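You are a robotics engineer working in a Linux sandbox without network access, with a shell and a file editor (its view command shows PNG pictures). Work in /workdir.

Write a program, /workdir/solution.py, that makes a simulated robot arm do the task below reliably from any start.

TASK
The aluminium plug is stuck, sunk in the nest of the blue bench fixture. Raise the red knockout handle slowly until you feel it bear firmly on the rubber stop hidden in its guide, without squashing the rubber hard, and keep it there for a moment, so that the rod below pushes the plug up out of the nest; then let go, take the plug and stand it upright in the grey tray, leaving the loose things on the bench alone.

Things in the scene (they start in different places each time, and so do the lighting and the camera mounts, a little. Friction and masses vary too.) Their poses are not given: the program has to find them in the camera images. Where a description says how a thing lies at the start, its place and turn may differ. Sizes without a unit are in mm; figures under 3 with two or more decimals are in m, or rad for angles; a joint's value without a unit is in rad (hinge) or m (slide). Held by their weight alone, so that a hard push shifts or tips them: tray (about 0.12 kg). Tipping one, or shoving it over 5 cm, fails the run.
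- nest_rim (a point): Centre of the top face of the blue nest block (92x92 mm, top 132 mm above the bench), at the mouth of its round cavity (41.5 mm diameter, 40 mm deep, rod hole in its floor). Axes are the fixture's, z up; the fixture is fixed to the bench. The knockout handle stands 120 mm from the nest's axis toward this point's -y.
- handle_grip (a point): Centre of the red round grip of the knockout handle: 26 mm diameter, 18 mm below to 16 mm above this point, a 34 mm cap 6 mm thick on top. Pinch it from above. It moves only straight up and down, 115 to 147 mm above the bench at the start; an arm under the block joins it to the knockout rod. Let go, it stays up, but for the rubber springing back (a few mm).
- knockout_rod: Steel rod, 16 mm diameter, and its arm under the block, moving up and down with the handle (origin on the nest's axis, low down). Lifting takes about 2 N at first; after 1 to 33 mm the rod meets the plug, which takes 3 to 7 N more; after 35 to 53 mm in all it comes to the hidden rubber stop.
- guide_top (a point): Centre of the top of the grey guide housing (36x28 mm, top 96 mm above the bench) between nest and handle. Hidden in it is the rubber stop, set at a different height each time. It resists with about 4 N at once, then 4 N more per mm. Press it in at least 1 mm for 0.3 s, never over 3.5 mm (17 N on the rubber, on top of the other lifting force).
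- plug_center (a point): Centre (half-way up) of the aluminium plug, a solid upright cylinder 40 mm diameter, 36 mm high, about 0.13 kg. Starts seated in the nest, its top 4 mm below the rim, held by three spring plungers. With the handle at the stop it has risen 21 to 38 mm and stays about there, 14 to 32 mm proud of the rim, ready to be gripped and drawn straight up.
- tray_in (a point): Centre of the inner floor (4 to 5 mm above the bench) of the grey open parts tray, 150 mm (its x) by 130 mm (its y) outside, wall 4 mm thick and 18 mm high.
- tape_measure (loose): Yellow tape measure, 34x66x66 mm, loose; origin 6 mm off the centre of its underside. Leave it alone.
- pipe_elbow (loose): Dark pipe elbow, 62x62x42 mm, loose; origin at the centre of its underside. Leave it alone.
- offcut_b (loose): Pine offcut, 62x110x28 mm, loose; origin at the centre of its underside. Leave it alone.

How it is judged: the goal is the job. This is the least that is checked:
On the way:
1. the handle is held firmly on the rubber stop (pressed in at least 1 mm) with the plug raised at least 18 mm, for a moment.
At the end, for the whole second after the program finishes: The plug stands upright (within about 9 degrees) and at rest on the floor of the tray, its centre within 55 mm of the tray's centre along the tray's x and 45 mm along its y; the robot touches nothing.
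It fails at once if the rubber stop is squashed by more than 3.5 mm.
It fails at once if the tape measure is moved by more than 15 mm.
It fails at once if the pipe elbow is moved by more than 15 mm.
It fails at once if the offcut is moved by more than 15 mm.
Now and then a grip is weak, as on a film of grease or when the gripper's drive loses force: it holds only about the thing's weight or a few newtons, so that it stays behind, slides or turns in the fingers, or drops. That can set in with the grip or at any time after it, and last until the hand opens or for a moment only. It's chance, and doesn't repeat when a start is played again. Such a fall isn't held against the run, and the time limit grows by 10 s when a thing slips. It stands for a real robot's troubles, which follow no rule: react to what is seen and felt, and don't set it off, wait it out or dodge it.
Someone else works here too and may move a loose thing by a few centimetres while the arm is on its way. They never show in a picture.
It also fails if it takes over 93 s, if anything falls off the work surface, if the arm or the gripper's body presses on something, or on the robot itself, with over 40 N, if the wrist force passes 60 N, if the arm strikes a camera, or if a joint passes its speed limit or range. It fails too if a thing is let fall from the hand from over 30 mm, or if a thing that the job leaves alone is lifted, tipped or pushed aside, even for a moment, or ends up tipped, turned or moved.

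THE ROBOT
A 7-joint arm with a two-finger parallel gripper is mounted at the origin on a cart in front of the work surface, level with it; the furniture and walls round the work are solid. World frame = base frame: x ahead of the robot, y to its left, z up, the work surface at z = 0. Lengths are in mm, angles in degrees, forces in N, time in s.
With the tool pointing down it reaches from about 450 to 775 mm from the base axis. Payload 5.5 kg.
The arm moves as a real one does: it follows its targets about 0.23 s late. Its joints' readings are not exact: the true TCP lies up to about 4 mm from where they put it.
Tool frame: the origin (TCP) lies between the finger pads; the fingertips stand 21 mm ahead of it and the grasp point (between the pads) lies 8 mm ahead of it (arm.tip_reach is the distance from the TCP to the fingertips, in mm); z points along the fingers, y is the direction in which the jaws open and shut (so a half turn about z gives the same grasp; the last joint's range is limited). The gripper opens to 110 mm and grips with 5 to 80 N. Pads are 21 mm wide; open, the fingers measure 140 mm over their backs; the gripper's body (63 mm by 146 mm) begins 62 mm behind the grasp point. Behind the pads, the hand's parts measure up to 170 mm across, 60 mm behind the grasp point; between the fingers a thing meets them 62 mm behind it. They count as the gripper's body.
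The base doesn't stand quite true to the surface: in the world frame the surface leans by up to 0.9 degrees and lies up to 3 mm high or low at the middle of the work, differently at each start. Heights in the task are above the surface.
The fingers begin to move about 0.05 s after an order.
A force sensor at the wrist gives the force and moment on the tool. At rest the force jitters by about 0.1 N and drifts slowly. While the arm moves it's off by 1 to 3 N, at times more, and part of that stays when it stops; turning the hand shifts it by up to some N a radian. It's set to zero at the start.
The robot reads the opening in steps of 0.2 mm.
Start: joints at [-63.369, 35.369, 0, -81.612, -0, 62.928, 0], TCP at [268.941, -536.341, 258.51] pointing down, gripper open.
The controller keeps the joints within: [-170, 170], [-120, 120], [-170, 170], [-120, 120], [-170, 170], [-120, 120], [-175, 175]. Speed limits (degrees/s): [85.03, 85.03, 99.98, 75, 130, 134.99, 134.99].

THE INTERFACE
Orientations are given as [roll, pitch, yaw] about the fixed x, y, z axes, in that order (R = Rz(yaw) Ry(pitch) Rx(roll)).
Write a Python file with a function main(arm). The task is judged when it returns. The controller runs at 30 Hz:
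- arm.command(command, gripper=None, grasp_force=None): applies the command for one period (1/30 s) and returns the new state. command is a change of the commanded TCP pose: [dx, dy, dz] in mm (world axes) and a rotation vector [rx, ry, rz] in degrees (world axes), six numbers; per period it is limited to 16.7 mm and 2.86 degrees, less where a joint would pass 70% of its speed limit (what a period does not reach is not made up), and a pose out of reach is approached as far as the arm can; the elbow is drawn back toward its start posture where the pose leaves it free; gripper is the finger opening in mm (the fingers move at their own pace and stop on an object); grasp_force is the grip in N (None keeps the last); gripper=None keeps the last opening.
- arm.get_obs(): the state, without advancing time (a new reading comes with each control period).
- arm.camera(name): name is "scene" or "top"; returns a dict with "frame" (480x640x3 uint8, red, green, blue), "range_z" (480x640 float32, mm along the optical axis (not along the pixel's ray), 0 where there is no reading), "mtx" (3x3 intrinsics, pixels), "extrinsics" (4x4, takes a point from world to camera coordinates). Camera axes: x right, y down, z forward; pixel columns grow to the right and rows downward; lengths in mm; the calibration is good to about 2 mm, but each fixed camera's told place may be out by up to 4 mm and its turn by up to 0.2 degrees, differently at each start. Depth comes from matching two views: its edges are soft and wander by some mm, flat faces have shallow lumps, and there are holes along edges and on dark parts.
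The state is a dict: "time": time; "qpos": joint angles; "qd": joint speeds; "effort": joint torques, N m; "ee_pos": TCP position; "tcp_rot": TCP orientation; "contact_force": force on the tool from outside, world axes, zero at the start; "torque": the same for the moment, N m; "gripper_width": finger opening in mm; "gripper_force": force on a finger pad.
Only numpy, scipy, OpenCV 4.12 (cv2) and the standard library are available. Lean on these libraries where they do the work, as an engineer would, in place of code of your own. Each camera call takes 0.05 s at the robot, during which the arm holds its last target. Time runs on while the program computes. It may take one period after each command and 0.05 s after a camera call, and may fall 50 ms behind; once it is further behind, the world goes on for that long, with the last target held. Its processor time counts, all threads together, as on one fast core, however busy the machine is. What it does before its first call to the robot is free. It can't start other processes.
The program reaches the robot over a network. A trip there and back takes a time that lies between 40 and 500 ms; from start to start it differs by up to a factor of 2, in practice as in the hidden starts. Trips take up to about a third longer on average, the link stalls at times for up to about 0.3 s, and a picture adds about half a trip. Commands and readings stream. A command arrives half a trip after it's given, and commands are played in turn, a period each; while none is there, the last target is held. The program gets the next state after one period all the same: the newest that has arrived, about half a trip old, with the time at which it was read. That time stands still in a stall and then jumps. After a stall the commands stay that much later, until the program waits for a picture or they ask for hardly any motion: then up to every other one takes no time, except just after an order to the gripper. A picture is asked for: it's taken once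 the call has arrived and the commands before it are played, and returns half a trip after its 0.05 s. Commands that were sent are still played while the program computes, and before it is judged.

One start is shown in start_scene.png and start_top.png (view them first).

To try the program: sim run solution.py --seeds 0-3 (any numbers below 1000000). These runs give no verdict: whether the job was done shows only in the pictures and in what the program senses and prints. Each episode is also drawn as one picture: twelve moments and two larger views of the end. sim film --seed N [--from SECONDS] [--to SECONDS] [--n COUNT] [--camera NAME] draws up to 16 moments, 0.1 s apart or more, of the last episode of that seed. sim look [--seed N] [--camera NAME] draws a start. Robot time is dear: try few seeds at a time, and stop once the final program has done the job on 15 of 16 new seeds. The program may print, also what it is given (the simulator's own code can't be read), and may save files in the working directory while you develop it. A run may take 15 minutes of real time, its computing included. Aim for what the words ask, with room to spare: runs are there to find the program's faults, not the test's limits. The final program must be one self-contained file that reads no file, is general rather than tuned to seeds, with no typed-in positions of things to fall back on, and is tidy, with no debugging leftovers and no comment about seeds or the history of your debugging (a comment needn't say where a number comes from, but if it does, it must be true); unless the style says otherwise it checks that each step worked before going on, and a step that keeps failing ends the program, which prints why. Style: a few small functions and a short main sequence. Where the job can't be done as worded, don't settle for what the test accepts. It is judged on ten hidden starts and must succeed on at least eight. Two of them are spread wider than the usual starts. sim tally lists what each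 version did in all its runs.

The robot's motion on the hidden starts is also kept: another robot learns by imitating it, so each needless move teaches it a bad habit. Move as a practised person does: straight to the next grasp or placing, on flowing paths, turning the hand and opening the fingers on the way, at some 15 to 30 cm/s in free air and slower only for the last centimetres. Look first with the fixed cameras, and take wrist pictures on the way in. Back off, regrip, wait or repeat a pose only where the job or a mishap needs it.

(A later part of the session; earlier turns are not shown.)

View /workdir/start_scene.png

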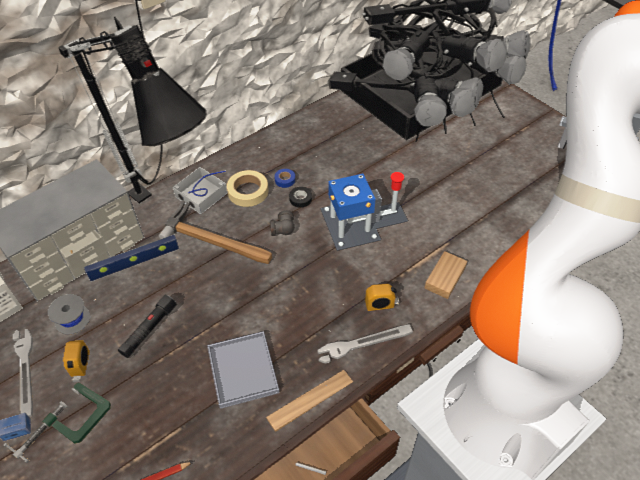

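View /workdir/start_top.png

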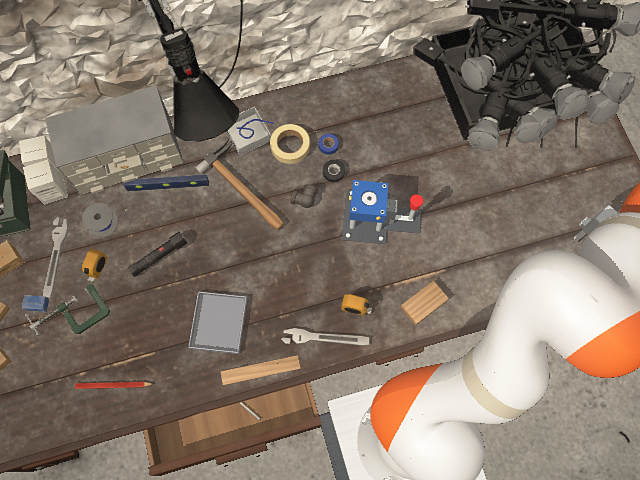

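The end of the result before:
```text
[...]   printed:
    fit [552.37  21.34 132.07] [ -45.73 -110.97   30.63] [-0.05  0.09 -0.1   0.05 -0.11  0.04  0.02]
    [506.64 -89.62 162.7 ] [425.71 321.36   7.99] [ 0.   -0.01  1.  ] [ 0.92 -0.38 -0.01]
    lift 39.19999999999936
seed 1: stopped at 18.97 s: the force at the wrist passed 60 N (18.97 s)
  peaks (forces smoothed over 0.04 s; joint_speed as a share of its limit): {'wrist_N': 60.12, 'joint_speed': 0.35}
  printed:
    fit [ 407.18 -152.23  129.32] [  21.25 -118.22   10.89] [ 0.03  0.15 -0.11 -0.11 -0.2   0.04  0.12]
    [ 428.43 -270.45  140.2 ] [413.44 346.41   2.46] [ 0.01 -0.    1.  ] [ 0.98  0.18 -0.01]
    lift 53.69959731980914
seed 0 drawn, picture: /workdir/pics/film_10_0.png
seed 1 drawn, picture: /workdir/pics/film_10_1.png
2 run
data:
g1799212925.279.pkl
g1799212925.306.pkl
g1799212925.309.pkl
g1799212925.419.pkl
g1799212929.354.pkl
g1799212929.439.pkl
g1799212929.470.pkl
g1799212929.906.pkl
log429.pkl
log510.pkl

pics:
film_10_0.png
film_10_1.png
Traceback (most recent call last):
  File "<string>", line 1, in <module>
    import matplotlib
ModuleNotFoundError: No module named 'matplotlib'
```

View /workdir/pics/film_10_0.png

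```bash
cd /workdir; cat > pl.py <<'E'
import pickle,sys,numpy as np
np.set_printoptions(precision=1,suppress=True,floatmode='fixed',linewidth=200)
log=pickle.load(open(sys.argv[1],'rb'))[0];k=int(sys.argv[2]);tags=sys.argv[3:]
for i,(tag,t,s) in enumerate(log):
    if i%k==0 and(not tags or tag in tags): print(tag,'%.2f'%s['time'],t,s['ee_pos']-t,'F',s['contact_force'],'T',s['torque']*100,'w %.1f g %.1f'%(s['gripper_width'],s['gripper_force']))
E
python3 pl.py data/log510.pkl 3
```

```bash
cd /workdir; python3 pl.py data/log429.pkl 3 close firm lift hold open toplug close2 carry
```

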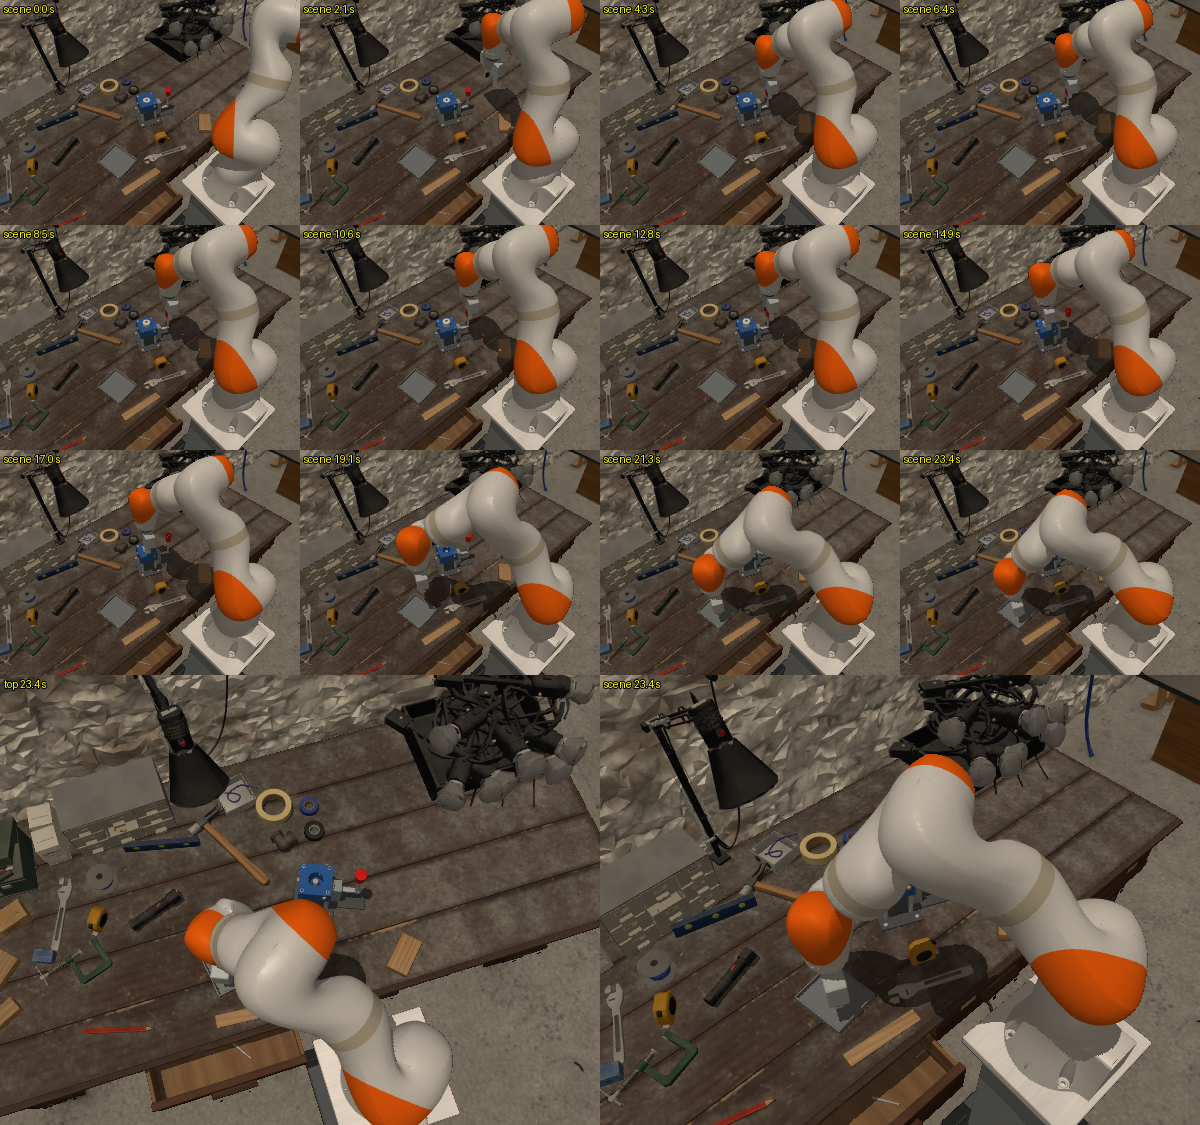

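```text
go 0.24 [ 269.0 -536.4  258.5] [-0.0  0.0 -0.0] F [ 0.0 -0.0 -0.0] T [ 0.2 -0.3 -0.4] w 110.5 g 0.0
go 0.34 [ 269.5 -535.3  258.4] [-0.6 -1.1  0.1] F [-0.1  0.0  0.1] T [ 0.2 -0.4  0.4] w 103.7 g 0.0
go 0.44 [ 273.5 -527.9  257.8] [-4.4 -8.4  0.7] F [-0.3 -0.3  0.1] T [-1.5  0.3  0.8] w 69.4 g 0.0
go 0.54 [ 282.7 -510.6  256.5] [-13.0 -24.3   1.9] F [-0.8 -1.0 -0.4] T [-6.7  3.7  1.0] w 57.7 g 0.0
go 0.64 [ 295.2 -487.1  254.6] [-22.6 -42.3   3.4] F [-1.2 -1.0  0.4] T [-11.1   5.6   0.2] w 56.2 g 0.0
go 0.74 [ 308.4 -462.4  252.6] [-28.9 -54.6   4.3] F [-2.2 -2.0 -0.1] T [-8.9  5.1  0.9] w 56.0 g 0.0
go 0.84 [ 321.5 -437.8  250.6] [-31.8 -61.0   4.9] F [-0.5 -1.5  0.0] T [-5.6  2.3  0.8] w 56.0 g 0.0
go 0.94 [ 334.7 -413.1  248.6] [-32.9 -63.8   5.2] F [-0.6 -1.4 -0.7] T [-2.9  1.0  1.0] w 56.0 g 0.0
go 1.04 [ 347.8 -388.5  246.6] [-33.3 -65.1   5.3] F [0.4 0.3 0.5] T [-0.9  0.5  1.0] w 56.0 g 0.0
go 1.14 [ 360.9 -363.8  244.7] [-33.5 -65.6   5.3] F [0.5 0.4 0.1] T [-2.0 -3.0  0.3] w 56.0 g 0.0
go 1.24 [ 374.1 -339.2  242.7] [-33.5 -65.8   5.3] F [-0.3  0.5 -0.2] T [-1.0 -2.0 -0.0] w 56.0 g 0.0
go 1.34 [ 387.2 -314.5  240.7] [-33.6 -65.9   5.3] F [-0.1  0.3 -1.4] T [-1.4 -1.6  0.9] w 56.0 g 0.0
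go 1.44 [ 400.4 -289.9  238.7] [-33.6 -65.9   5.3] F [ 0.6 -1.3 -0.3] T [-1.3 -2.5  0.7] w 56.0 g 0.0
go 1.54 [ 413.5 -265.3  236.8] [-33.6 -66.0   5.3] F [ 0.3  0.6 -0.2] T [-1.6 -3.3 -0.0] w 56.0 g 0.0
go 1.64 [ 426.6 -240.6  234.8] [-33.6 -66.0   5.3] F [ 1.2 -0.2  1.4] T [-1.7 -3.5 -1.0] w 56.0 g 0.0
go 1.74 [ 439.8 -216.0  232.8] [-33.7 -66.0   5.3] F [ 1.0 -0.1  0.2] T [-1.3 -4.6  0.1] w 56.0 g 0.0
go 1.84 [ 452.9 -191.3  230.8] [-33.7 -66.1   5.3] F [ 1.0 -0.5 -0.3] T [-2.0 -2.9 -0.3] w 56.0 g 0.0
go 1.94 [ 466.1 -166.7  228.8] [-33.8 -66.2   5.3] F [ 2.1 -0.6 -0.4] T [-2.4 -4.1  0.6] w 56.0 g 0.0
go 2.04 [ 479.2 -142.0  226.9] [-33.8 -66.3   5.3] F [ 1.8 -0.4 -0.3] T [-3.7 -4.3 -0.4] w 56.0 g 0.0
go 2.14 [ 491.9 -118.2  224.4] [-33.4 -65.4   5.8] F [0.2 0.2 0.2] T [-3.5 -4.0 -0.6] w 56.0 g 0.0
go 2.24 [ 501.5 -100.1  219.0] [-30.0 -59.1   9.2] F [ 1.5 -1.2  0.3] T [-3.1 -6.0  0.0] w 56.0 g 0.0
go 2.34 [506.0 -91.6 208.4] [-21.9 -44.0  17.2] F [2.0 0.8 0.4] T [ 2.7 -8.5 -0.3] w 56.0 g 0.0
go 2.44 [506.7 -90.0 194.9] [-12.4 -25.8  26.1] F [2.0 1.5 0.0] T [  6.6 -11.1  -1.2] w 56.0 g 0.0
go 2.54 [506.7 -89.8 183.0] [ -5.7 -12.7  29.9] F [0.8 0.5 0.9] T [ 6.4 -9.7  0.2] w 56.0 g 0.0
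go 2.64 [506.7 -89.7 174.3] [-2.3 -5.7 27.8] F [ 1.7 -0.0 -0.1] T [ 1.3 -8.7 -0.7] w 56.0 g 0.0
go 2.74 [506.7 -89.7 167.1] [-0.9 -2.5 23.9] F [ 1.7  0.2 -1.2] T [-1.1 -5.9 -0.4] w 56.0 g 0.0
go 2.84 [506.6 -89.6 160.1] [-0.3 -1.2 21.2] F [ 1.3 -0.8 -0.2] T [-3.4 -5.0 -0.5] w 56.0 g 0.0
go 2.94 [506.6 -89.5 153.3] [-0.0 -0.6 19.5] F [ 1.9 -0.3 -0.2] T [-2.7 -6.1 -0.3] w 56.0 g 0.0
go 3.04 [506.6 -89.5 148.3] [ 0.0 -0.4 16.9] F [ 1.2 -0.8  0.3] T [-3.5 -6.1 -1.2] w 56.0 g 0.0
go 3.14 [506.6 -89.5 146.1] [ 0.0 -0.2 12.2] F [ 1.3 -0.9 -0.4] T [-4.1 -6.1  0.4] w 56.0 g 0.0
go 3.24 [506.6 -89.5 145.7] [ 0.0 -0.1  6.9] F [ 1.3 -1.0 -0.3] T [-4.3 -6.5 -0.6] w 56.0 g 0.0
go 3.34 [506.6 -89.5 145.7] [-0.0 -0.0  3.3] F [ 1.2 -1.1 -0.6] T [-3.6 -5.0  0.1] w 56.0 g 0.0
go 3.44 [506.6 -89.5 145.7] [-0.0 -0.0  1.4] F [ 1.1 -0.8 -0.2] T [-3.3 -4.3 -0.4] w 56.0 g 0.0
go 3.54 [506.6 -89.5 145.7] [-0.0  0.0  0.6] F [ 1.1 -0.8 -0.3] T [-3.1 -5.4  0.0] w 56.0 g 0.0
go 3.64 [506.6 -89.5 145.7] [-0.0  0.0  0.3] F [ 1.0 -0.9 -0.3] T [-3.0 -5.7 -1.0] w 56.0 g 0.0
go 3.74 [506.6 -89.5 145.7] [-0.0  0.0  0.1] F [ 1.0 -0.9 -0.0] T [-4.3 -4.9  0.5] w 56.0 g 0.0
close 3.84 [506.6 -89.5 145.7] [0.0 0.0 0.0] F [ 1.0 -0.8 -0.1] T [-3.4 -5.7 -1.2] w 56.0 g 0.0
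close 3.94 [506.6 -89.5 145.7] [-0.0  0.0  0.0] F [ 1.0 -0.7 -0.2] T [-2.7 -4.3 -0.2] w 49.3 g 0.0
close 4.04 [506.9 -89.6 145.7] [ 0.6 -0.2  0.3] F [16.3 -7.1 -1.5] T [-103.1 -236.3   -0.8] w 28.2 g 10.0
close 4.14 [507.6 -89.9 145.7] [-0.0  0.0  0.3] F [14.4 -6.7 -2.0] T [ -96.5 -216.3   -0.5] w 28.2 g 10.0
close 4.24 [508.3 -90.2 145.7] [-0.6  0.2  0.3] F [13.2 -6.4 -1.1] T [ -90.8 -192.5    2.3] w 28.0 g 10.0
close 4.34 [509.0 -90.4 145.7] [-0.8  0.3  0.3] F [11.1 -5.9 -0.7] T [ -82.6 -156.1    4.6] w 28.0 g 10.0
close 4.44 [509.5 -90.6 145.7] [-0.9  0.3  0.2] F [ 8.7 -5.3  0.3] T [ -70.9 -111.1    7.4] w 28.0 g 10.0
close 4.54 [509.8 -90.8 145.7] [-0.8  0.2  0.2] F [ 6.1 -4.4  1.2] T [-57.8 -69.3  11.9] w 28.0 g 10.0
close 4.64 [510.0 -90.9 145.7] [-0.7  0.2  0.2] F [ 4.0 -4.0  2.0] T [-46.6 -30.8  15.2] w 28.0 g 10.0
close 4.74 [510.1 -90.9 145.7] [-0.5  0.1  0.1] F [ 2.1 -3.3  1.9] T [-35.0  -1.5  18.9] w 28.0 g 10.0
close 4.84 [510.1 -90.9 145.7] [-0.3  0.0  0.1] F [ 1.1 -2.6  2.0] T [-25.2  17.1  20.6] w 28.0 g 10.0
close 4.94 [510.1 -90.9 145.7] [-0.2 -0.0  0.0] F [ 0.6 -2.5  2.0] T [-21.4  29.0  21.4] w 28.0 g 10.0
close 5.04 [510.1 -90.9 145.7] [-0.1 -0.1  0.0] F [-0.0 -2.6  1.9] T [-20.4  32.9  22.7] w 28.0 g 10.0
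close 5.14 [510.1 -90.9 145.7] [-0.1 -0.1 -0.0] F [-0.1 -2.3  1.8] T [-20.2  35.4  22.6] w 28.0 g 10.0
close 5.24 [510.1 -90.9 145.7] [-0.1 -0.1 -0.0] F [-0.1 -2.3  1.9] T [-18.6  35.8  23.1] w 28.0 g 10.0
firm 5.34 [510.1 -90.9 145.7] [-0.1 -0.1 -0.0] F [-0.1 -2.4  2.0] T [-17.6  37.8  22.8] w 28.0 g 10.0
firm 5.44 [510.1 -90.9 145.7] [-0.2 -0.0 -0.0] F [-0.6 -2.1  2.1] T [-11.2  56.1  33.7] w 27.1 g 50.0
firm 5.54 [510.1 -90.9 145.7] [-0.1 -0.0  0.0] F [-0.4 -2.3  1.7] T [-10.9  55.4  33.8] w 27.1 g 50.0
firm 5.64 [510.1 -90.9 145.7] [-0.2 -0.0 -0.0] F [-0.4 -2.2  1.8] T [-11.6  56.1  33.5] w 27.1 g 50.0
firm 5.74 [510.1 -90.9 145.7] [-0.1 -0.0 -0.0] F [-0.3 -2.1  2.0] T [-11.2  55.4  33.5] w 27.1 g 50.0
lift 5.84 [510.1 -90.9 146.2] [-0.1 -0.0 -0.5] F [-0.2 -2.3  1.9] T [-10.8  54.4  33.7] w 27.1 g 50.0
lift 5.94 [510.1 -90.9 147.7] [-0.2  0.0 -2.0] F [-0.2 -1.9  1.2] T [-6.7 52.2 34.0] w 27.1 g 50.0
lift 6.04 [510.1 -91.0 149.2] [-0.2  0.1 -3.2] F [ 0.9 -0.6 -2.2] T [13.4 34.2 32.1] w 27.1 g 50.0
lift 6.14 [510.1 -91.0 150.7] [-0.2  0.1 -3.7] F [ 0.7 -0.5 -2.3] T [12.8 34.3 32.3] w 27.1 g 50.0
lift 6.24 [510.2 -91.0 152.2] [-0.2  0.1 -3.9] F [ 0.6 -0.5 -2.4] T [12.5 34.4 32.2] w 27.1 g 50.0
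lift 6.34 [510.2 -91.0 153.7] [-0.2  0.2 -4.0] F [ 0.7 -0.6 -2.3] T [13.7 35.4 32.2] w 27.1 g 50.0
lift 6.44 [510.2 -91.0 155.2] [-0.2  0.1 -4.1] F [ 0.5 -0.4 -2.4] T [14.2 36.4 32.2] w 27.1 g 50.0
lift 6.54 [510.2 -91.0 156.7] [-0.2  0.1 -4.1] F [ 0.4 -0.7 -2.2] T [15.1 37.6 32.1] w 27.1 g 50.0
lift 6.64 [510.2 -91.0 158.2] [-0.2  0.2 -4.2] F [ 1.5  0.5 -5.0] T [31.3 22.7 30.6] w 27.1 g 50.0
lift 6.74 [510.2 -91.1 159.7] [-0.2  0.2 -4.2] F [ 1.3  0.7 -5.1] T [30.9 23.6 31.8] w 27.1 g 50.0
lift 6.84 [510.2 -91.1 161.2] [-0.2  0.2 -4.2] F [ 1.3  0.6 -5.1] T [32.5 25.3 32.0] w 27.1 g 50.0
lift 6.94 [510.2 -91.1 162.7] [-0.2  0.2 -4.2] F [ 1.3  0.8 -5.1] T [33.2 25.6 31.8] w 27.1 g 50.0
lift 7.04 [510.2 -91.1 164.2] [-0.2  0.2 -4.2] F [ 1.2  0.6 -5.0] T [32.6 27.1 31.3] w 27.1 g 50.0
lift 7.14 [510.2 -91.1 165.7] [-0.2  0.2 -4.2] F [ 1.2  0.9 -4.7] T [34.3 28.1 31.4] w 27.1 g 50.0
lift 7.24 [510.2 -91.1 167.2] [-0.3  0.2 -4.2] F [ 1.4  1.0 -5.4] T [33.2 27.2 31.4] w 27.1 g 50.0
lift 7.34 [510.2 -91.2 168.7] [-0.2  0.2 -4.2] F [ 1.5  0.5 -5.2] T [35.0 28.1 31.7] w 27.1 g 50.0
lift 7.44 [510.2 -91.2 170.2] [-0.2  0.2 -4.2] F [ 1.0  0.9 -5.3] T [33.6 29.2 32.4] w 27.1 g 50.0
lift 7.54 [510.2 -91.2 171.7] [-0.3  0.2 -4.2] F [ 1.4  1.2 -5.1] T [35.2 29.3 31.3] w 27.1 g 50.0
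lift 7.64 [510.2 -91.2 173.2] [-0.3  0.3 -4.2] F [ 1.2  0.9 -5.3] T [35.4 29.2 32.1] w 27.1 g 50.0
lift 7.74 [510.2 -91.2 173.9] [-0.3  0.2 -3.5] F [ 1.1  1.1 -5.2] T [35.7 30.3 31.3] w 27.1 g 50.0
lift 7.84 [510.2 -91.2 174.3] [-0.3  0.2 -2.4] F [ 1.2  0.9 -4.9] T [36.2 32.6 32.3] w 27.1 g 50.0
lift 7.94 [510.2 -91.2 174.7] [-0.3  0.2 -1.8] F [ 1.0  1.0 -5.0] T [35.9 32.7 33.0] w 27.1 g 50.0
lift 8.04 [510.2 -91.2 175.1] [-0.2  0.2 -1.5] F [ 0.9  1.0 -5.1] T [37.0 32.3 31.5] w 27.1 g 50.0
lift 8.14 [510.2 -91.2 175.5] [-0.3  0.2 -1.4] F [ 0.9  0.9 -4.9] T [36.3 32.7 33.0] w 27.1 g 50.0
lift 8.24 [510.2 -91.2 175.9] [-0.3  0.2 -1.3] F [ 0.9  0.9 -4.9] T [36.2 32.3 32.3] w 27.1 g 50.0
lift 8.34 [510.2 -91.2 176.3] [-0.3  0.2 -1.3] F [ 0.8  0.8 -4.6] T [36.2 33.1 30.2] w 27.1 g 50.0
lift 8.44 [510.2 -91.2 176.7] [-0.3  0.2 -1.3] F [ 0.7  0.8 -5.0] T [36.4 33.9 32.7] w 27.1 g 50.0
lift 8.54 [510.2 -91.2 177.1] [-0.3  0.2 -1.3] F [ 1.0  0.9 -5.0] T [36.3 33.0 32.2] w 27.1 g 50.0
lift 8.64 [510.2 -91.2 177.5] [-0.3  0.2 -1.3] F [ 0.7  0.6 -5.0] T [35.9 33.5 32.1] w 27.1 g 50.0
lift 8.74 [510.2 -91.2 177.9] [-0.3  0.2 -1.3] F [ 0.9  0.7 -4.9] T [35.2 33.3 31.2] w 27.1 g 50.0
lift 8.84 [510.2 -91.2 178.3] [-0.3  0.2 -1.3] F [ 0.9  0.9 -5.1] T [35.9 33.4 31.7] w 27.1 g 50.0
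lift 8.94 [510.2 -91.3 178.7] [-0.3  0.2 -1.3] F [ 0.9  0.7 -5.1] T [34.5 33.5 32.0] w 27.1 g 50.0
lift 9.04 [510.2 -91.3 179.1] [-0.2  0.2 -1.3] F [ 0.7  0.7 -5.0] T [35.1 34.0 31.5] w 27.1 g 50.0
lift 9.14 [510.2 -91.3 179.5] [-0.3  0.2 -1.3] F [ 0.8  0.8 -4.9] T [33.9 34.7 31.2] w 27.1 g 50.0
lift 9.24 [510.2 -91.3 179.9] [-0.3  0.2 -1.3] F [ 0.7  0.7 -5.0] T [33.6 35.5 31.8] w 27.1 g 50.0
lift 9.34 [510.2 -91.3 180.3] [-0.2  0.2 -1.3] F [ 0.9  0.7 -5.1] T [33.7 34.4 31.2] w 27.1 g 50.0
lift 9.44 [510.2 -91.3 180.7] [-0.3  0.2 -1.3] F [ 0.6  0.6 -4.7] T [32.4 33.8 31.4] w 27.1 g 50.0
lift 9.54 [510.2 -91.3 181.1] [-0.3  0.2 -1.3] F [ 0.8  0.5 -5.3] T [31.9 34.5 31.2] w 27.1 g 50.0
lift 9.64 [510.2 -91.3 181.5] [-0.3  0.2 -1.3] F [ 1.0  0.3 -5.1] T [30.3 36.2 32.3] w 27.1 g 50.0
lift 9.74 [510.2 -91.3 181.9] [-0.3  0.2 -1.3] F [ 0.5  0.4 -5.1] T [31.0 35.9 31.6] w 27.1 g 50.0
lift 9.84 [510.2 -91.3 182.3] [-0.3  0.2 -1.3] F [ 0.8  0.3 -4.8] T [30.4 35.0 31.9] w 27.1 g 50.0
lift 9.94 [510.3 -91.3 182.7] [-0.3  0.2 -1.3] F [ 0.8  0.6 -5.2] T [31.4 35.9 32.0] w 27.1 g 50.0
lift 10.04 [510.3 -91.3 183.1] [-0.3  0.2 -1.3] F [ 1.4  1.9 -8.5] T [52.0 19.4 30.2] w 27.1 g 50.0
lift 10.14 [510.3 -91.3 183.5] [-0.3  0.3 -1.4] F [ 1.9  2.5 -9.7] T [58.8 12.6 29.5] w 27.1 g 50.0
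lift 10.24 [510.3 -91.3 183.9] [-0.3  0.3 -1.4] F [  2.2   2.7 -10.7] T [63.7  7.2 29.0] w 27.1 g 50.0
lift 10.34 [510.3 -91.3 184.3] [-0.3  0.4 -1.4] F [  2.6   3.1 -12.2] T [72.4  0.3 27.7] w 27.1 g 50.0
lift 10.44 [510.3 -91.3 184.7] [-0.3  0.4 -1.4] F [  2.9   3.8 -13.1] T [77.8 -4.3 27.0] w 27.1 g 50.0
hold 10.54 [510.3 -91.3 184.9] [-0.3  0.4 -1.2] F [  3.3   3.9 -13.9] T [82.4 -8.0 28.2] w 27.1 g 50.0
hold 10.64 [510.3 -91.3 184.9] [-0.3  0.4 -0.9] F [  3.2   3.9 -14.6] T [ 84.3 -10.6  26.8] w 27.1 g 50.0
hold 10.74 [510.3 -91.3 184.9] [-0.3  0.4 -0.6] F [  3.4   4.1 -14.8] T [ 88.7 -13.6  26.7] w 27.1 g 50.0
hold 10.84 [510.3 -91.3 184.9] [-0.3  0.4 -0.5] F [  3.5   4.3 -15.1] T [ 87.4 -14.3  25.9] w 27.1 g 50.0
hold 10.94 [510.3 -91.3 184.9] [-0.3  0.5 -0.5] F [  3.5   4.3 -15.1] T [ 89.0 -15.1  25.6] w 27.1 g 50.0
hold 11.04 [510.3 -91.3 184.9] [-0.3  0.4 -0.5] F [  3.4   4.4 -15.1] T [ 89.5 -13.7  26.9] w 27.1 g 50.0
hold 11.14 [510.3 -91.3 184.9] [-0.3  0.4 -0.5] F [  3.2   4.2 -15.0] T [ 88.6 -14.2  26.1] w 27.1 g 50.0
hold 11.24 [510.3 -91.3 184.9] [-0.3  0.5 -0.5] F [  3.5   4.4 -15.3] T [ 88.1 -15.1  26.8] w 27.1 g 50.0
hold 11.34 [510.3 -91.3 184.9] [-0.3  0.4 -0.5] F [  3.5   4.5 -15.3] T [ 88.6 -14.8  26.6] w 27.1 g 50.0
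hold 11.44 [510.3 -91.3 184.9] [-0.3  0.4 -0.4] F [  3.4   4.3 -15.2] T [ 87.2 -15.1  26.7] w 27.1 g 50.0
hold 11.54 [510.3 -91.3 184.9] [-0.3  0.4 -0.5] F [  3.4   4.4 -15.2] T [ 87.8 -14.0  26.8] w 27.1 g 50.0
hold 11.64 [510.3 -91.3 184.9] [-0.3  0.5 -0.5] F [  3.2   4.3 -15.0] T [ 87.8 -15.7  25.6] w 27.1 g 50.0
open 11.97 [510.3 -91.3 184.9] [-0.3  0.4 -0.5] F [  3.4   4.5 -15.2] T [ 88.1 -14.4  27.3] w 27.1 g 50.0
open 12.07 [510.3 -91.3 184.9] [-0.1  0.1 -0.1] F [ 1.5 -1.2  0.1] T [-4.1 -7.0  0.4] w 44.3 g 0.0
open 12.17 [510.3 -91.3 184.9] [-0.0  0.0 -0.0] F [ 1.2 -0.8 -0.0] T [-3.6 -5.9 -0.4] w 63.1 g 0.0
open 12.27 [510.3 -91.3 184.9] [-0.0  0.0 -0.0] F [ 1.2 -1.1 -0.0] T [-3.1 -4.9 -0.1] w 65.8 g 0.0
open 12.37 [510.3 -91.3 184.9] [-0.0  0.0 -0.0] F [ 1.4 -0.8 -0.1] T [-3.2 -5.7  0.5] w 66.0 g 0.0
toplug 12.47 [510.3 -91.3 184.9] [-0.0  0.0 -0.0] F [ 1.2 -0.7 -0.0] T [-4.0 -4.6 -0.3] w 66.0 g 0.0
toplug 12.57 [510.3 -91.3 186.4] [-0.0  0.0 -1.6] F [ 1.3 -0.7 -0.2] T [-3.7 -5.3 -1.5] w 66.0 g 0.0
toplug 12.67 [510.3 -91.3 192.9] [-0.0  0.0 -7.9] F [ 1.0 -0.9 -0.4] T [-3.5 -7.1 -0.5] w 66.0 g 0.0
toplug 12.77 [510.3 -91.3 205.1] [ -0.1   0.0 -18.6] F [ 1.1 -0.8 -0.8] T [-4.6 -6.6 -0.7] w 66.0 g 0.0
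toplug 12.87 [510.3 -91.3 219.9] [ -0.1   0.0 -28.7] F [ 1.0 -0.9 -1.2] T [-4.5 -5.9  0.0] w 66.0 g 0.0
toplug 12.97 [510.5 -90.8 234.5] [ -0.2  -0.4 -34.4] F [ 1.6 -1.0 -0.2] T [-3.2 -6.3 -0.6] w 66.0 g 0.0
toplug 13.07 [512.2 -86.6 246.0] [ -1.8  -4.7 -33.9] F [ 1.7 -0.4 -0.3] T [-3.7 -6.2 -1.2] w 66.0 g 0.0
toplug 13.17 [516.9 -75.1 251.7] [ -6.2 -15.5 -26.5] F [ 0.7 -1.4  0.6] T [-6.5 -3.3 -0.1] w 66.0 g 0.0
toplug 13.27 [524.0 -58.0 252.9] [-11.7 -29.3 -15.9] F [ 0.2 -1.5  0.6] T [-12.5  -1.8  -0.7] w 66.0 g 0.0
toplug 13.37 [531.6 -39.6 252.9] [-15.9 -39.6  -7.9] F [ 0.9 -1.8  0.5] T [-12.2  -1.7  -0.1] w 66.0 g 0.0
toplug 13.47 [539.2 -21.1 252.9] [-18.1 -45.1  -3.5] F [ 0.3 -1.3  1.0] T [-9.7 -3.1  0.1] w 66.0 g 0.0
toplug 13.57 [546.6  -3.1 252.5] [-18.9 -47.2  -1.1] F [ 0.6 -0.9 -0.1] T [-6.7 -4.2  0.3] w 66.0 g 0.0
toplug 13.67 [552.5  11.1 249.0] [-17.6 -44.1   3.2] F [ 1.4 -0.9  0.2] T [-4.3 -5.4 -1.0] w 66.0 g 0.0
toplug 13.77 [555.4  18.1 239.7] [-13.3 -33.7  12.4] F [ 1.0 -0.5  1.6] T [-1.5 -7.7 -0.5] w 66.0 g 0.0
toplug 13.87 [556.0  19.5 225.9] [ -7.8 -20.1  23.6] F [1.0 0.2 1.2] T [ 4.8 -7.7  0.6] w 66.0 g 0.0
toplug 13.97 [556.0  19.5 210.9] [-3.7 -9.8 32.0] F [1.0 0.3 2.0] T [ 4.6 -8.0  0.0] w 66.0 g 0.0
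toplug 14.07 [556.1  19.4 196.6] [-1.5 -4.3 35.7] F [1.6 0.5 1.3] T [ 1.2 -6.5 -0.0] w 66.0 g 0.0
toplug 14.17 [556.1  19.4 185.2] [-0.5 -1.8 34.2] F [1.2 0.1 0.9] T [-1.9 -7.3  0.3] w 66.0 g 0.0
toplug 14.27 [556.1  19.4 177.6] [-0.1 -0.7 28.3] F [ 1.1 -1.4 -0.4] T [-2.7 -7.5 -0.5] w 66.0 g 0.0
toplug 14.37 [556.0  19.5 172.3] [ 0.1 -0.3 21.7] F [ 1.1 -0.7 -0.3] T [-3.2 -7.4 -0.7] w 66.0 g 0.0
toplug 14.47 [556.0  19.5 167.3] [ 0.1 -0.2 17.2] F [ 1.5 -0.8 -0.1] T [-3.7 -5.8 -0.6] w 66.0 g 0.0
toplug 14.57 [556.0  19.6 162.7] [ 0.1 -0.2 14.6] F [ 1.3 -1.2  0.0] T [-3.8 -5.0 -0.5] w 66.0 g 0.0
toplug 14.67 [556.0  19.6 159.5] [ 0.1 -0.1 11.9] F [ 1.2 -0.9  0.0] T [-3.5 -6.1 -0.5] w 66.0 g 0.0
toplug 14.77 [556.0  19.6 158.2] [ 0.0 -0.1  8.1] F [ 1.4 -0.6  0.2] T [-2.8 -5.9 -0.2] w 66.0 g 0.0
toplug 14.87 [556.0  19.6 158.0] [-0.0 -0.0  4.4] F [ 1.0 -1.0 -0.7] T [-3.1 -5.5 -0.2] w 66.0 g 0.0
toplug 14.97 [556.0  19.6 158.0] [-0.0 -0.0  2.1] F [ 1.1 -0.8  0.0] T [-3.2 -5.4 -0.1] w 66.0 g 0.0
toplug 15.07 [556.0  19.6 158.0] [-0.0  0.0  0.9] F [ 1.1 -0.7  0.1] T [-4.2 -5.5 -0.9] w 66.0 g 0.0
toplug 15.17 [556.0  19.6 158.0] [-0.0 -0.0  0.4] F [ 0.9 -0.7  0.2] T [-4.1 -5.3 -0.2] w 66.0 g 0.0
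toplug 15.27 [556.0  19.6 158.0] [-0.0  0.0  0.2] F [ 1.2 -0.9  0.2] T [-3.6 -5.6  1.3] w 66.0 g 0.0
close2 15.37 [556.0  19.6 158.0] [-0.0 -0.0  0.0] F [ 1.1 -0.8  0.0] T [-4.5 -5.2  0.6] w 66.0 g 0.0
close2 15.47 [556.0  19.6 158.0] [-0.0  0.0  0.0] F [ 1.2 -1.0  0.1] T [-5.0 -6.1 -0.2] w 49.0 g 0.0
close2 15.57 [556.0  19.6 158.0] [-0.1  0.0 -0.0] F [ 0.3 -0.9  0.7] T [-4.9 11.6  0.5] w 39.7 g 10.0
close2 15.67 [556.0  19.6 158.0] [-0.1  0.0 -0.0] F [ 0.2 -1.0  0.6] T [-4.3 12.3  2.1] w 39.7 g 10.0
close2 15.77 [556.0  19.6 158.0] [-0.1 -0.0 -0.0] F [ 0.3 -1.1  0.9] T [-4.3 11.8  1.0] w 39.7 g 10.0
close2 15.87 [556.0  19.6 158.0] [-0.1 -0.0 -0.0] F [ 0.2 -0.9  0.7] T [-5.0 12.7  0.7] w 39.7 g 10.0
close2 15.97 [556.0  19.6 158.0] [-0.1  0.0 -0.0] F [ 0.3 -1.0  0.7] T [-4.5 13.1  1.6] w 39.7 g 10.0
close2 16.07 [556.0  19.6 158.0] [-0.1  0.0 -0.0] F [ 0.3 -1.1  0.6] T [-3.5 13.4  0.9] w 39.7 g 10.0
close2 16.17 [556.0  19.6 158.0] [-0.1  0.0 -0.0] F [ 0.2 -1.0  0.9] T [-3.9 13.9  1.9] w 39.7 g 10.0
close2 16.27 [556.0  19.6 158.0] [-0.1  0.0 -0.0] F [ 0.2 -1.2  0.8] T [-5.7 13.2  1.0] w 39.7 g 10.0
close2 16.37 [556.0  19.6 158.0] [-0.1 -0.0 -0.0] F [ 0.2 -1.0  0.9] T [-5.6 15.1  0.5] w 39.7 g 10.0
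close2 16.47 [556.0  19.6 158.0] [-0.1 -0.0 -0.0] F [-0.0 -1.0  0.8] T [-4.7 13.9  1.2] w 39.7 g 10.0
close2 16.57 [556.0  19.6 158.0] [-0.1  0.0 -0.1] F [ 0.3 -0.7  0.1] T [-2.4 14.4  0.4] w 39.5 g 40.0
close2 16.67 [556.0  19.6 158.0] [-0.1  0.0 -0.1] F [ 0.2 -0.9  0.2] T [-3.3 16.2  0.3] w 39.5 g 40.0
close2 16.77 [556.0  19.6 158.0] [-0.1  0.0 -0.0] F [ 0.1 -1.0  0.1] T [-3.6 16.1  1.1] w 39.5 g 40.0
carry 17.09 [556.0  19.6 158.1] [-0.1  0.0 -0.1] F [ 0.1 -0.9  0.3] T [-3.4 17.1  0.4] w 39.5 g 40.0
carry 17.19 [556.0  19.6 158.7] [-0.1  0.0 -0.7] F [ 0.1 -1.0  0.3] T [-4.6 17.2 -0.1] w 39.5 g 40.0
carry 17.29 [556.0  19.6 161.2] [-0.2  0.0 -3.2] F [ 0.3 -1.2 -0.9] T [-5.8 11.7 -1.3] w 39.5 g 40.0
carry 17.39 [556.0  19.5 166.1] [-0.2  0.1 -7.5] F [-0.1 -1.5 -0.9] T [-14.8  21.2   1.7] w 39.5 g 40.0
carry 17.49 [556.0  19.5 172.1] [ -0.1   0.1 -11.5] F [ 1.3 -0.9 -2.3] T [-4.4 -6.2 -0.3] w 39.5 g 40.0
carry 17.59 [556.1  19.4 178.7] [ -0.1   0.2 -14.6] F [ 1.1 -0.4 -2.3] T [-4.4 -6.4 -0.4] w 39.5 g 40.0
carry 17.69 [556.1  19.3 188.0] [ -0.1   0.2 -19.0] F [ 0.8 -0.5 -2.0] T [-3.1 -5.6  0.4] w 39.5 g 40.0
carry 17.79 [555.3  21.0 199.3] [  0.7  -1.6 -24.2] F [ 1.2 -1.0 -1.9] T [-3.5 -5.6 -0.5] w 39.5 g 40.0
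carry 17.89 [551.4  30.2 206.7] [  4.6 -10.6 -23.5] F [ 1.7 -0.2 -2.1] T [-6.8 -7.5 -0.5] w 39.5 g 40.0
carry 17.99 [543.2  49.2 206.3] [ 12.1 -27.9 -13.8] F [ 1.4 -1.5 -1.2] T [-12.4 -10.7  -0.1] w 39.5 g 40.0
carry 18.09 [532.6  73.8 201.6] [ 19.9 -45.7  -1.7] F [ 1.3 -3.0 -0.1] T [-17.1 -11.1  -0.2] w 39.5 g 40.0
carry 18.19 [521.7  99.0 196.4] [ 25.0 -57.1   6.6] F [ 1.0 -3.7 -0.8] T [-15.0 -10.1  -0.1] w 39.5 g 40.0
carry 18.29 [510.8 124.3 191.1] [ 27.7 -62.5  10.8] F [ 2.2 -2.0 -0.5] T [-10.4  -8.6  -0.2] w 39.5 g 40.0
carry 18.39 [499.9 149.5 185.8] [ 29.0 -64.9  12.6] F [ 1.7 -0.8 -0.2] T [-6.5 -6.4 -0.6] w 39.5 g 40.0
carry 18.49 [489.0 174.8 180.6] [ 29.6 -65.9  13.4] F [ 1.2 -1.1 -1.4] T [-4.5 -7.2  0.9] w 39.5 g 40.0
carry 18.59 [478.1 200.0 175.3] [ 29.9 -66.3  13.7] F [ 0.3 -0.3 -0.7] T [-4.0 -6.3 -0.2] w 39.5 g 40.0
carry 18.69 [467.2 225.3 170.0] [ 30.0 -66.5  13.8] F [ 1.2 -0.7 -1.8] T [-4.5 -6.9 -0.2] w 39.5 g 40.0
carry 18.79 [456.3 250.5 164.8] [ 30.1 -66.6  13.9] F [ 1.6 -0.8 -0.6] T [-3.3 -5.8  0.1] w 39.5 g 40.0
carry 18.89 [445.4 275.7 159.5] [ 30.1 -66.7  14.0] F [ 1.7 -0.6 -1.4] T [-3.9 -6.0 -0.9] w 39.5 g 40.0
carry 18.99 [435.3 299.0 153.5] [ 29.3 -64.8  14.7] F [ 1.3 -1.7 -1.9] T [-4.1 -5.9 -0.8] w 39.5 g 40.0
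carry 19.09 [428.6 314.7 144.6] [ 25.3 -55.4  18.4] F [ 0.5 -1.2 -2.1] T [-0.3 -5.6 -0.2] w 39.5 g 40.0
carry 19.19 [426.0 320.5 131.8] [ 17.6 -38.0  25.0] F [-0.1  0.6 -0.5] T [ 5.9 -2.7  0.4] w 39.5 g 40.0
carry 19.29 [425.8 321.1 117.1] [  9.8 -20.4  31.9] F [-0.2  0.8 -0.9] T [11.1  1.0  0.0] w 39.5 g 40.0
carry 19.39 [425.8 321.0 102.1] [ 4.6 -9.2 36.2] F [ 0.5  0.7 -1.3] T [ 6.7 -1.5 -0.2] w 39.5 g 40.0
carry 19.49 [425.9 320.8  87.9] [ 2.1 -3.6 37.5] F [ 1.2 -0.3 -1.2] T [ 0.1 -2.8  0.7] w 39.5 g 40.0
carry 19.59 [425.9 320.7  77.7] [ 0.9 -1.3 33.6] F [ 1.1  0.0 -1.8] T [ 0.3 -5.7 -1.1] w 39.5 g 40.0
carry 19.69 [425.9 320.7  73.6] [ 0.4 -0.4 24.1] F [ 1.1 -0.9 -2.7] T [-3.0 -5.9  0.1] w 39.5 g 40.0
carry 19.79 [425.9 320.7  73.0] [ 0.1 -0.1 13.5] F [ 0.9 -0.6 -2.7] T [-2.3 -4.5 -0.0] w 39.5 g 40.0
place 19.89 [425.9 320.7  73.0] [-0.0 -0.1  6.4] F [ 0.8 -1.0 -2.4] T [-2.3 -5.1 -0.5] w 39.5 g 40.0
place 19.99 [425.9 320.7  73.0] [-0.0 -0.1  2.8] F [ 1.5 -0.8 -1.7] T [-2.9 -5.8  0.0] w 39.5 g 40.0
place 20.09 [425.9 320.7  73.0] [-0.1 -0.1  1.1] F [ 1.4 -0.7 -1.7] T [-2.8 -5.9 -0.7] w 39.5 g 40.0
place 20.42 [425.9 320.7  72.2] [-0.1  0.0  0.8] F [ 1.2 -0.8 -1.3] T [-3.6 -6.1  0.3] w 39.5 g 40.0
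place 20.52 [425.9 320.7  71.0] [-0.0 -0.0  1.9] F [ 1.2 -0.8 -1.2] T [-2.8 -6.1  0.2] w 39.5 g 40.0
place 20.62 [425.9 320.7  69.8] [-0.0 -0.0  2.6] F [ 1.5 -0.7 -1.4] T [-3.0 -7.1 -0.4] w 39.5 g 40.0
place 20.72 [425.9 320.8  68.6] [-0.0 -0.0  2.9] F [ 1.3 -0.8 -1.5] T [-2.4 -5.5 -0.2] w 39.5 g 40.0
place 20.82 [425.9 320.8  67.4] [-0.0 -0.0  3.0] F [ 1.2 -0.8 -1.3] T [-3.3 -5.4  0.5] w 39.5 g 40.0
place 20.92 [425.9 320.8  66.2] [-0.1 -0.0  3.1] F [ 0.9 -0.8 -1.6] T [-2.9 -5.2  0.0] w 39.5 g 40.0
place 21.02 [425.9 320.8  65.0] [-0.0 -0.0  3.1] F [ 1.0 -0.6 -1.3] T [-1.6 -5.2 -0.6] w 39.5 g 40.0
place 21.12 [425.9 320.8  63.8] [-0.0 -0.1  3.1] F [ 1.3 -0.5 -1.5] T [-3.6 -5.5 -0.0] w 39.5 g 40.0
place 21.22 [425.9 320.8  62.6] [-0.0 -0.1  3.1] F [ 1.6 -1.0 -1.0] T [-1.9 -6.4  0.1] w 39.5 g 40.0
place 21.32 [425.9 320.8  61.4] [-0.1 -0.0  3.1] F [ 1.0 -0.4 -1.6] T [-2.6 -3.9 -0.8] w 39.5 g 40.0
place 21.42 [425.9 320.8  60.2] [-0.0 -0.0  3.1] F [ 1.2 -0.4 -1.1] T [-1.6 -5.5 -1.5] w 39.5 g 40.0
place 21.52 [425.9 320.8  59.0] [-0.0 -0.1  3.2] F [ 1.1 -0.7 -1.2] T [-2.5 -6.0 -0.4] w 39.5 g 40.0
place 21.62 [425.9 320.9  57.8] [-0.0 -0.0  3.2] F [ 1.3 -0.6 -1.5] T [-3.6 -5.9 -0.4] w 39.5 g 40.0
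place 21.72 [425.9 320.9  56.6] [-0.0 -0.0  3.1] F [ 1.4 -0.7 -1.4] T [-3.6 -6.2 -0.7] w 39.5 g 40.0
place 21.82 [425.9 320.9  55.4] [-0.0 -0.0  3.1] F [ 1.6 -0.5 -1.4] T [-1.5 -6.5 -0.2] w 39.5 g 40.0
place 21.92 [425.9 320.9  54.2] [-0.1 -0.0  3.1] F [ 1.2 -0.6 -0.9] T [-2.6 -7.0 -1.0] w 39.5 g 40.0
place 22.02 [425.9 320.9  53.0] [-0.1 -0.0  3.1] F [ 1.3 -0.6 -1.5] T [-3.3 -5.4 -0.6] w 39.5 g 40.0
place 22.12 [425.8 320.9  51.8] [-0.0 -0.0  3.2] F [ 1.4 -0.9 -1.4] T [-3.2 -4.6  0.0] w 39.5 g 40.0
place 22.22 [425.8 320.9  50.6] [-0.0 -0.1  3.2] F [ 1.3 -0.8 -1.4] T [-2.0 -5.1  0.2] w 39.5 g 40.0
place 22.32 [425.8 320.9  49.4] [-0.0 -0.0  3.1] F [ 1.3 -0.4 -1.2] T [-3.1 -5.7 -0.2] w 39.5 g 40.0
place 22.42 [425.8 321.0  48.2] [-0.0 -0.0  3.2] F [ 1.2 -0.6 -1.3] T [-2.1 -5.0 -0.8] w 39.5 g 40.0
place 22.52 [425.8 321.0  47.0] [-0.0 -0.0  3.1] F [ 1.2 -0.3 -1.2] T [-3.7 -5.6 -0.7] w 39.5 g 40.0
place 22.62 [425.8 321.0  45.8] [-0.0 -0.1  3.1] F [ 1.0 -0.8 -1.2] T [-2.9 -5.1  0.2] w 39.5 g 40.0
place 22.72 [425.8 321.0  44.6] [-0.1 -0.0  3.1] F [ 1.3 -0.9 -1.3] T [-2.5 -6.3 -0.3] w 39.5 g 40.0
place 22.82 [425.8 321.0  43.4] [-0.1 -0.0  3.1] F [ 1.6 -0.3 -1.6] T [-2.4 -5.5 -0.1] w 39.5 g 40.0
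place 22.92 [425.8 321.0  42.2] [ 0.0 -0.1  3.2] F [ 1.2 -0.6 -1.1] T [-3.1 -5.6 -0.4] w 39.5 g 40.0
place 23.02 [425.8 321.0  41.0] [-0.1 -0.0  3.2] F [ 1.0 -0.7 -1.1] T [-2.7 -5.6  0.7] w 39.5 g 40.0
place 23.12 [425.8 321.0  39.8] [-0.0 -0.1  3.2] F [ 1.2 -0.8 -1.2] T [-3.0 -3.6  0.1] w 39.5 g 40.0
place 23.22 [425.8 321.1  38.6] [-0.0 -0.0  3.2] F [ 1.1 -0.6 -1.3] T [-3.1 -4.4 -0.1] w 39.5 g 40.0
place 23.32 [425.8 321.1  38.2] [-0.0 -0.0  2.9] F [-11.0 -10.6  56.7] T [-171.1  226.9    5.0] w 39.5 g 40.1
```

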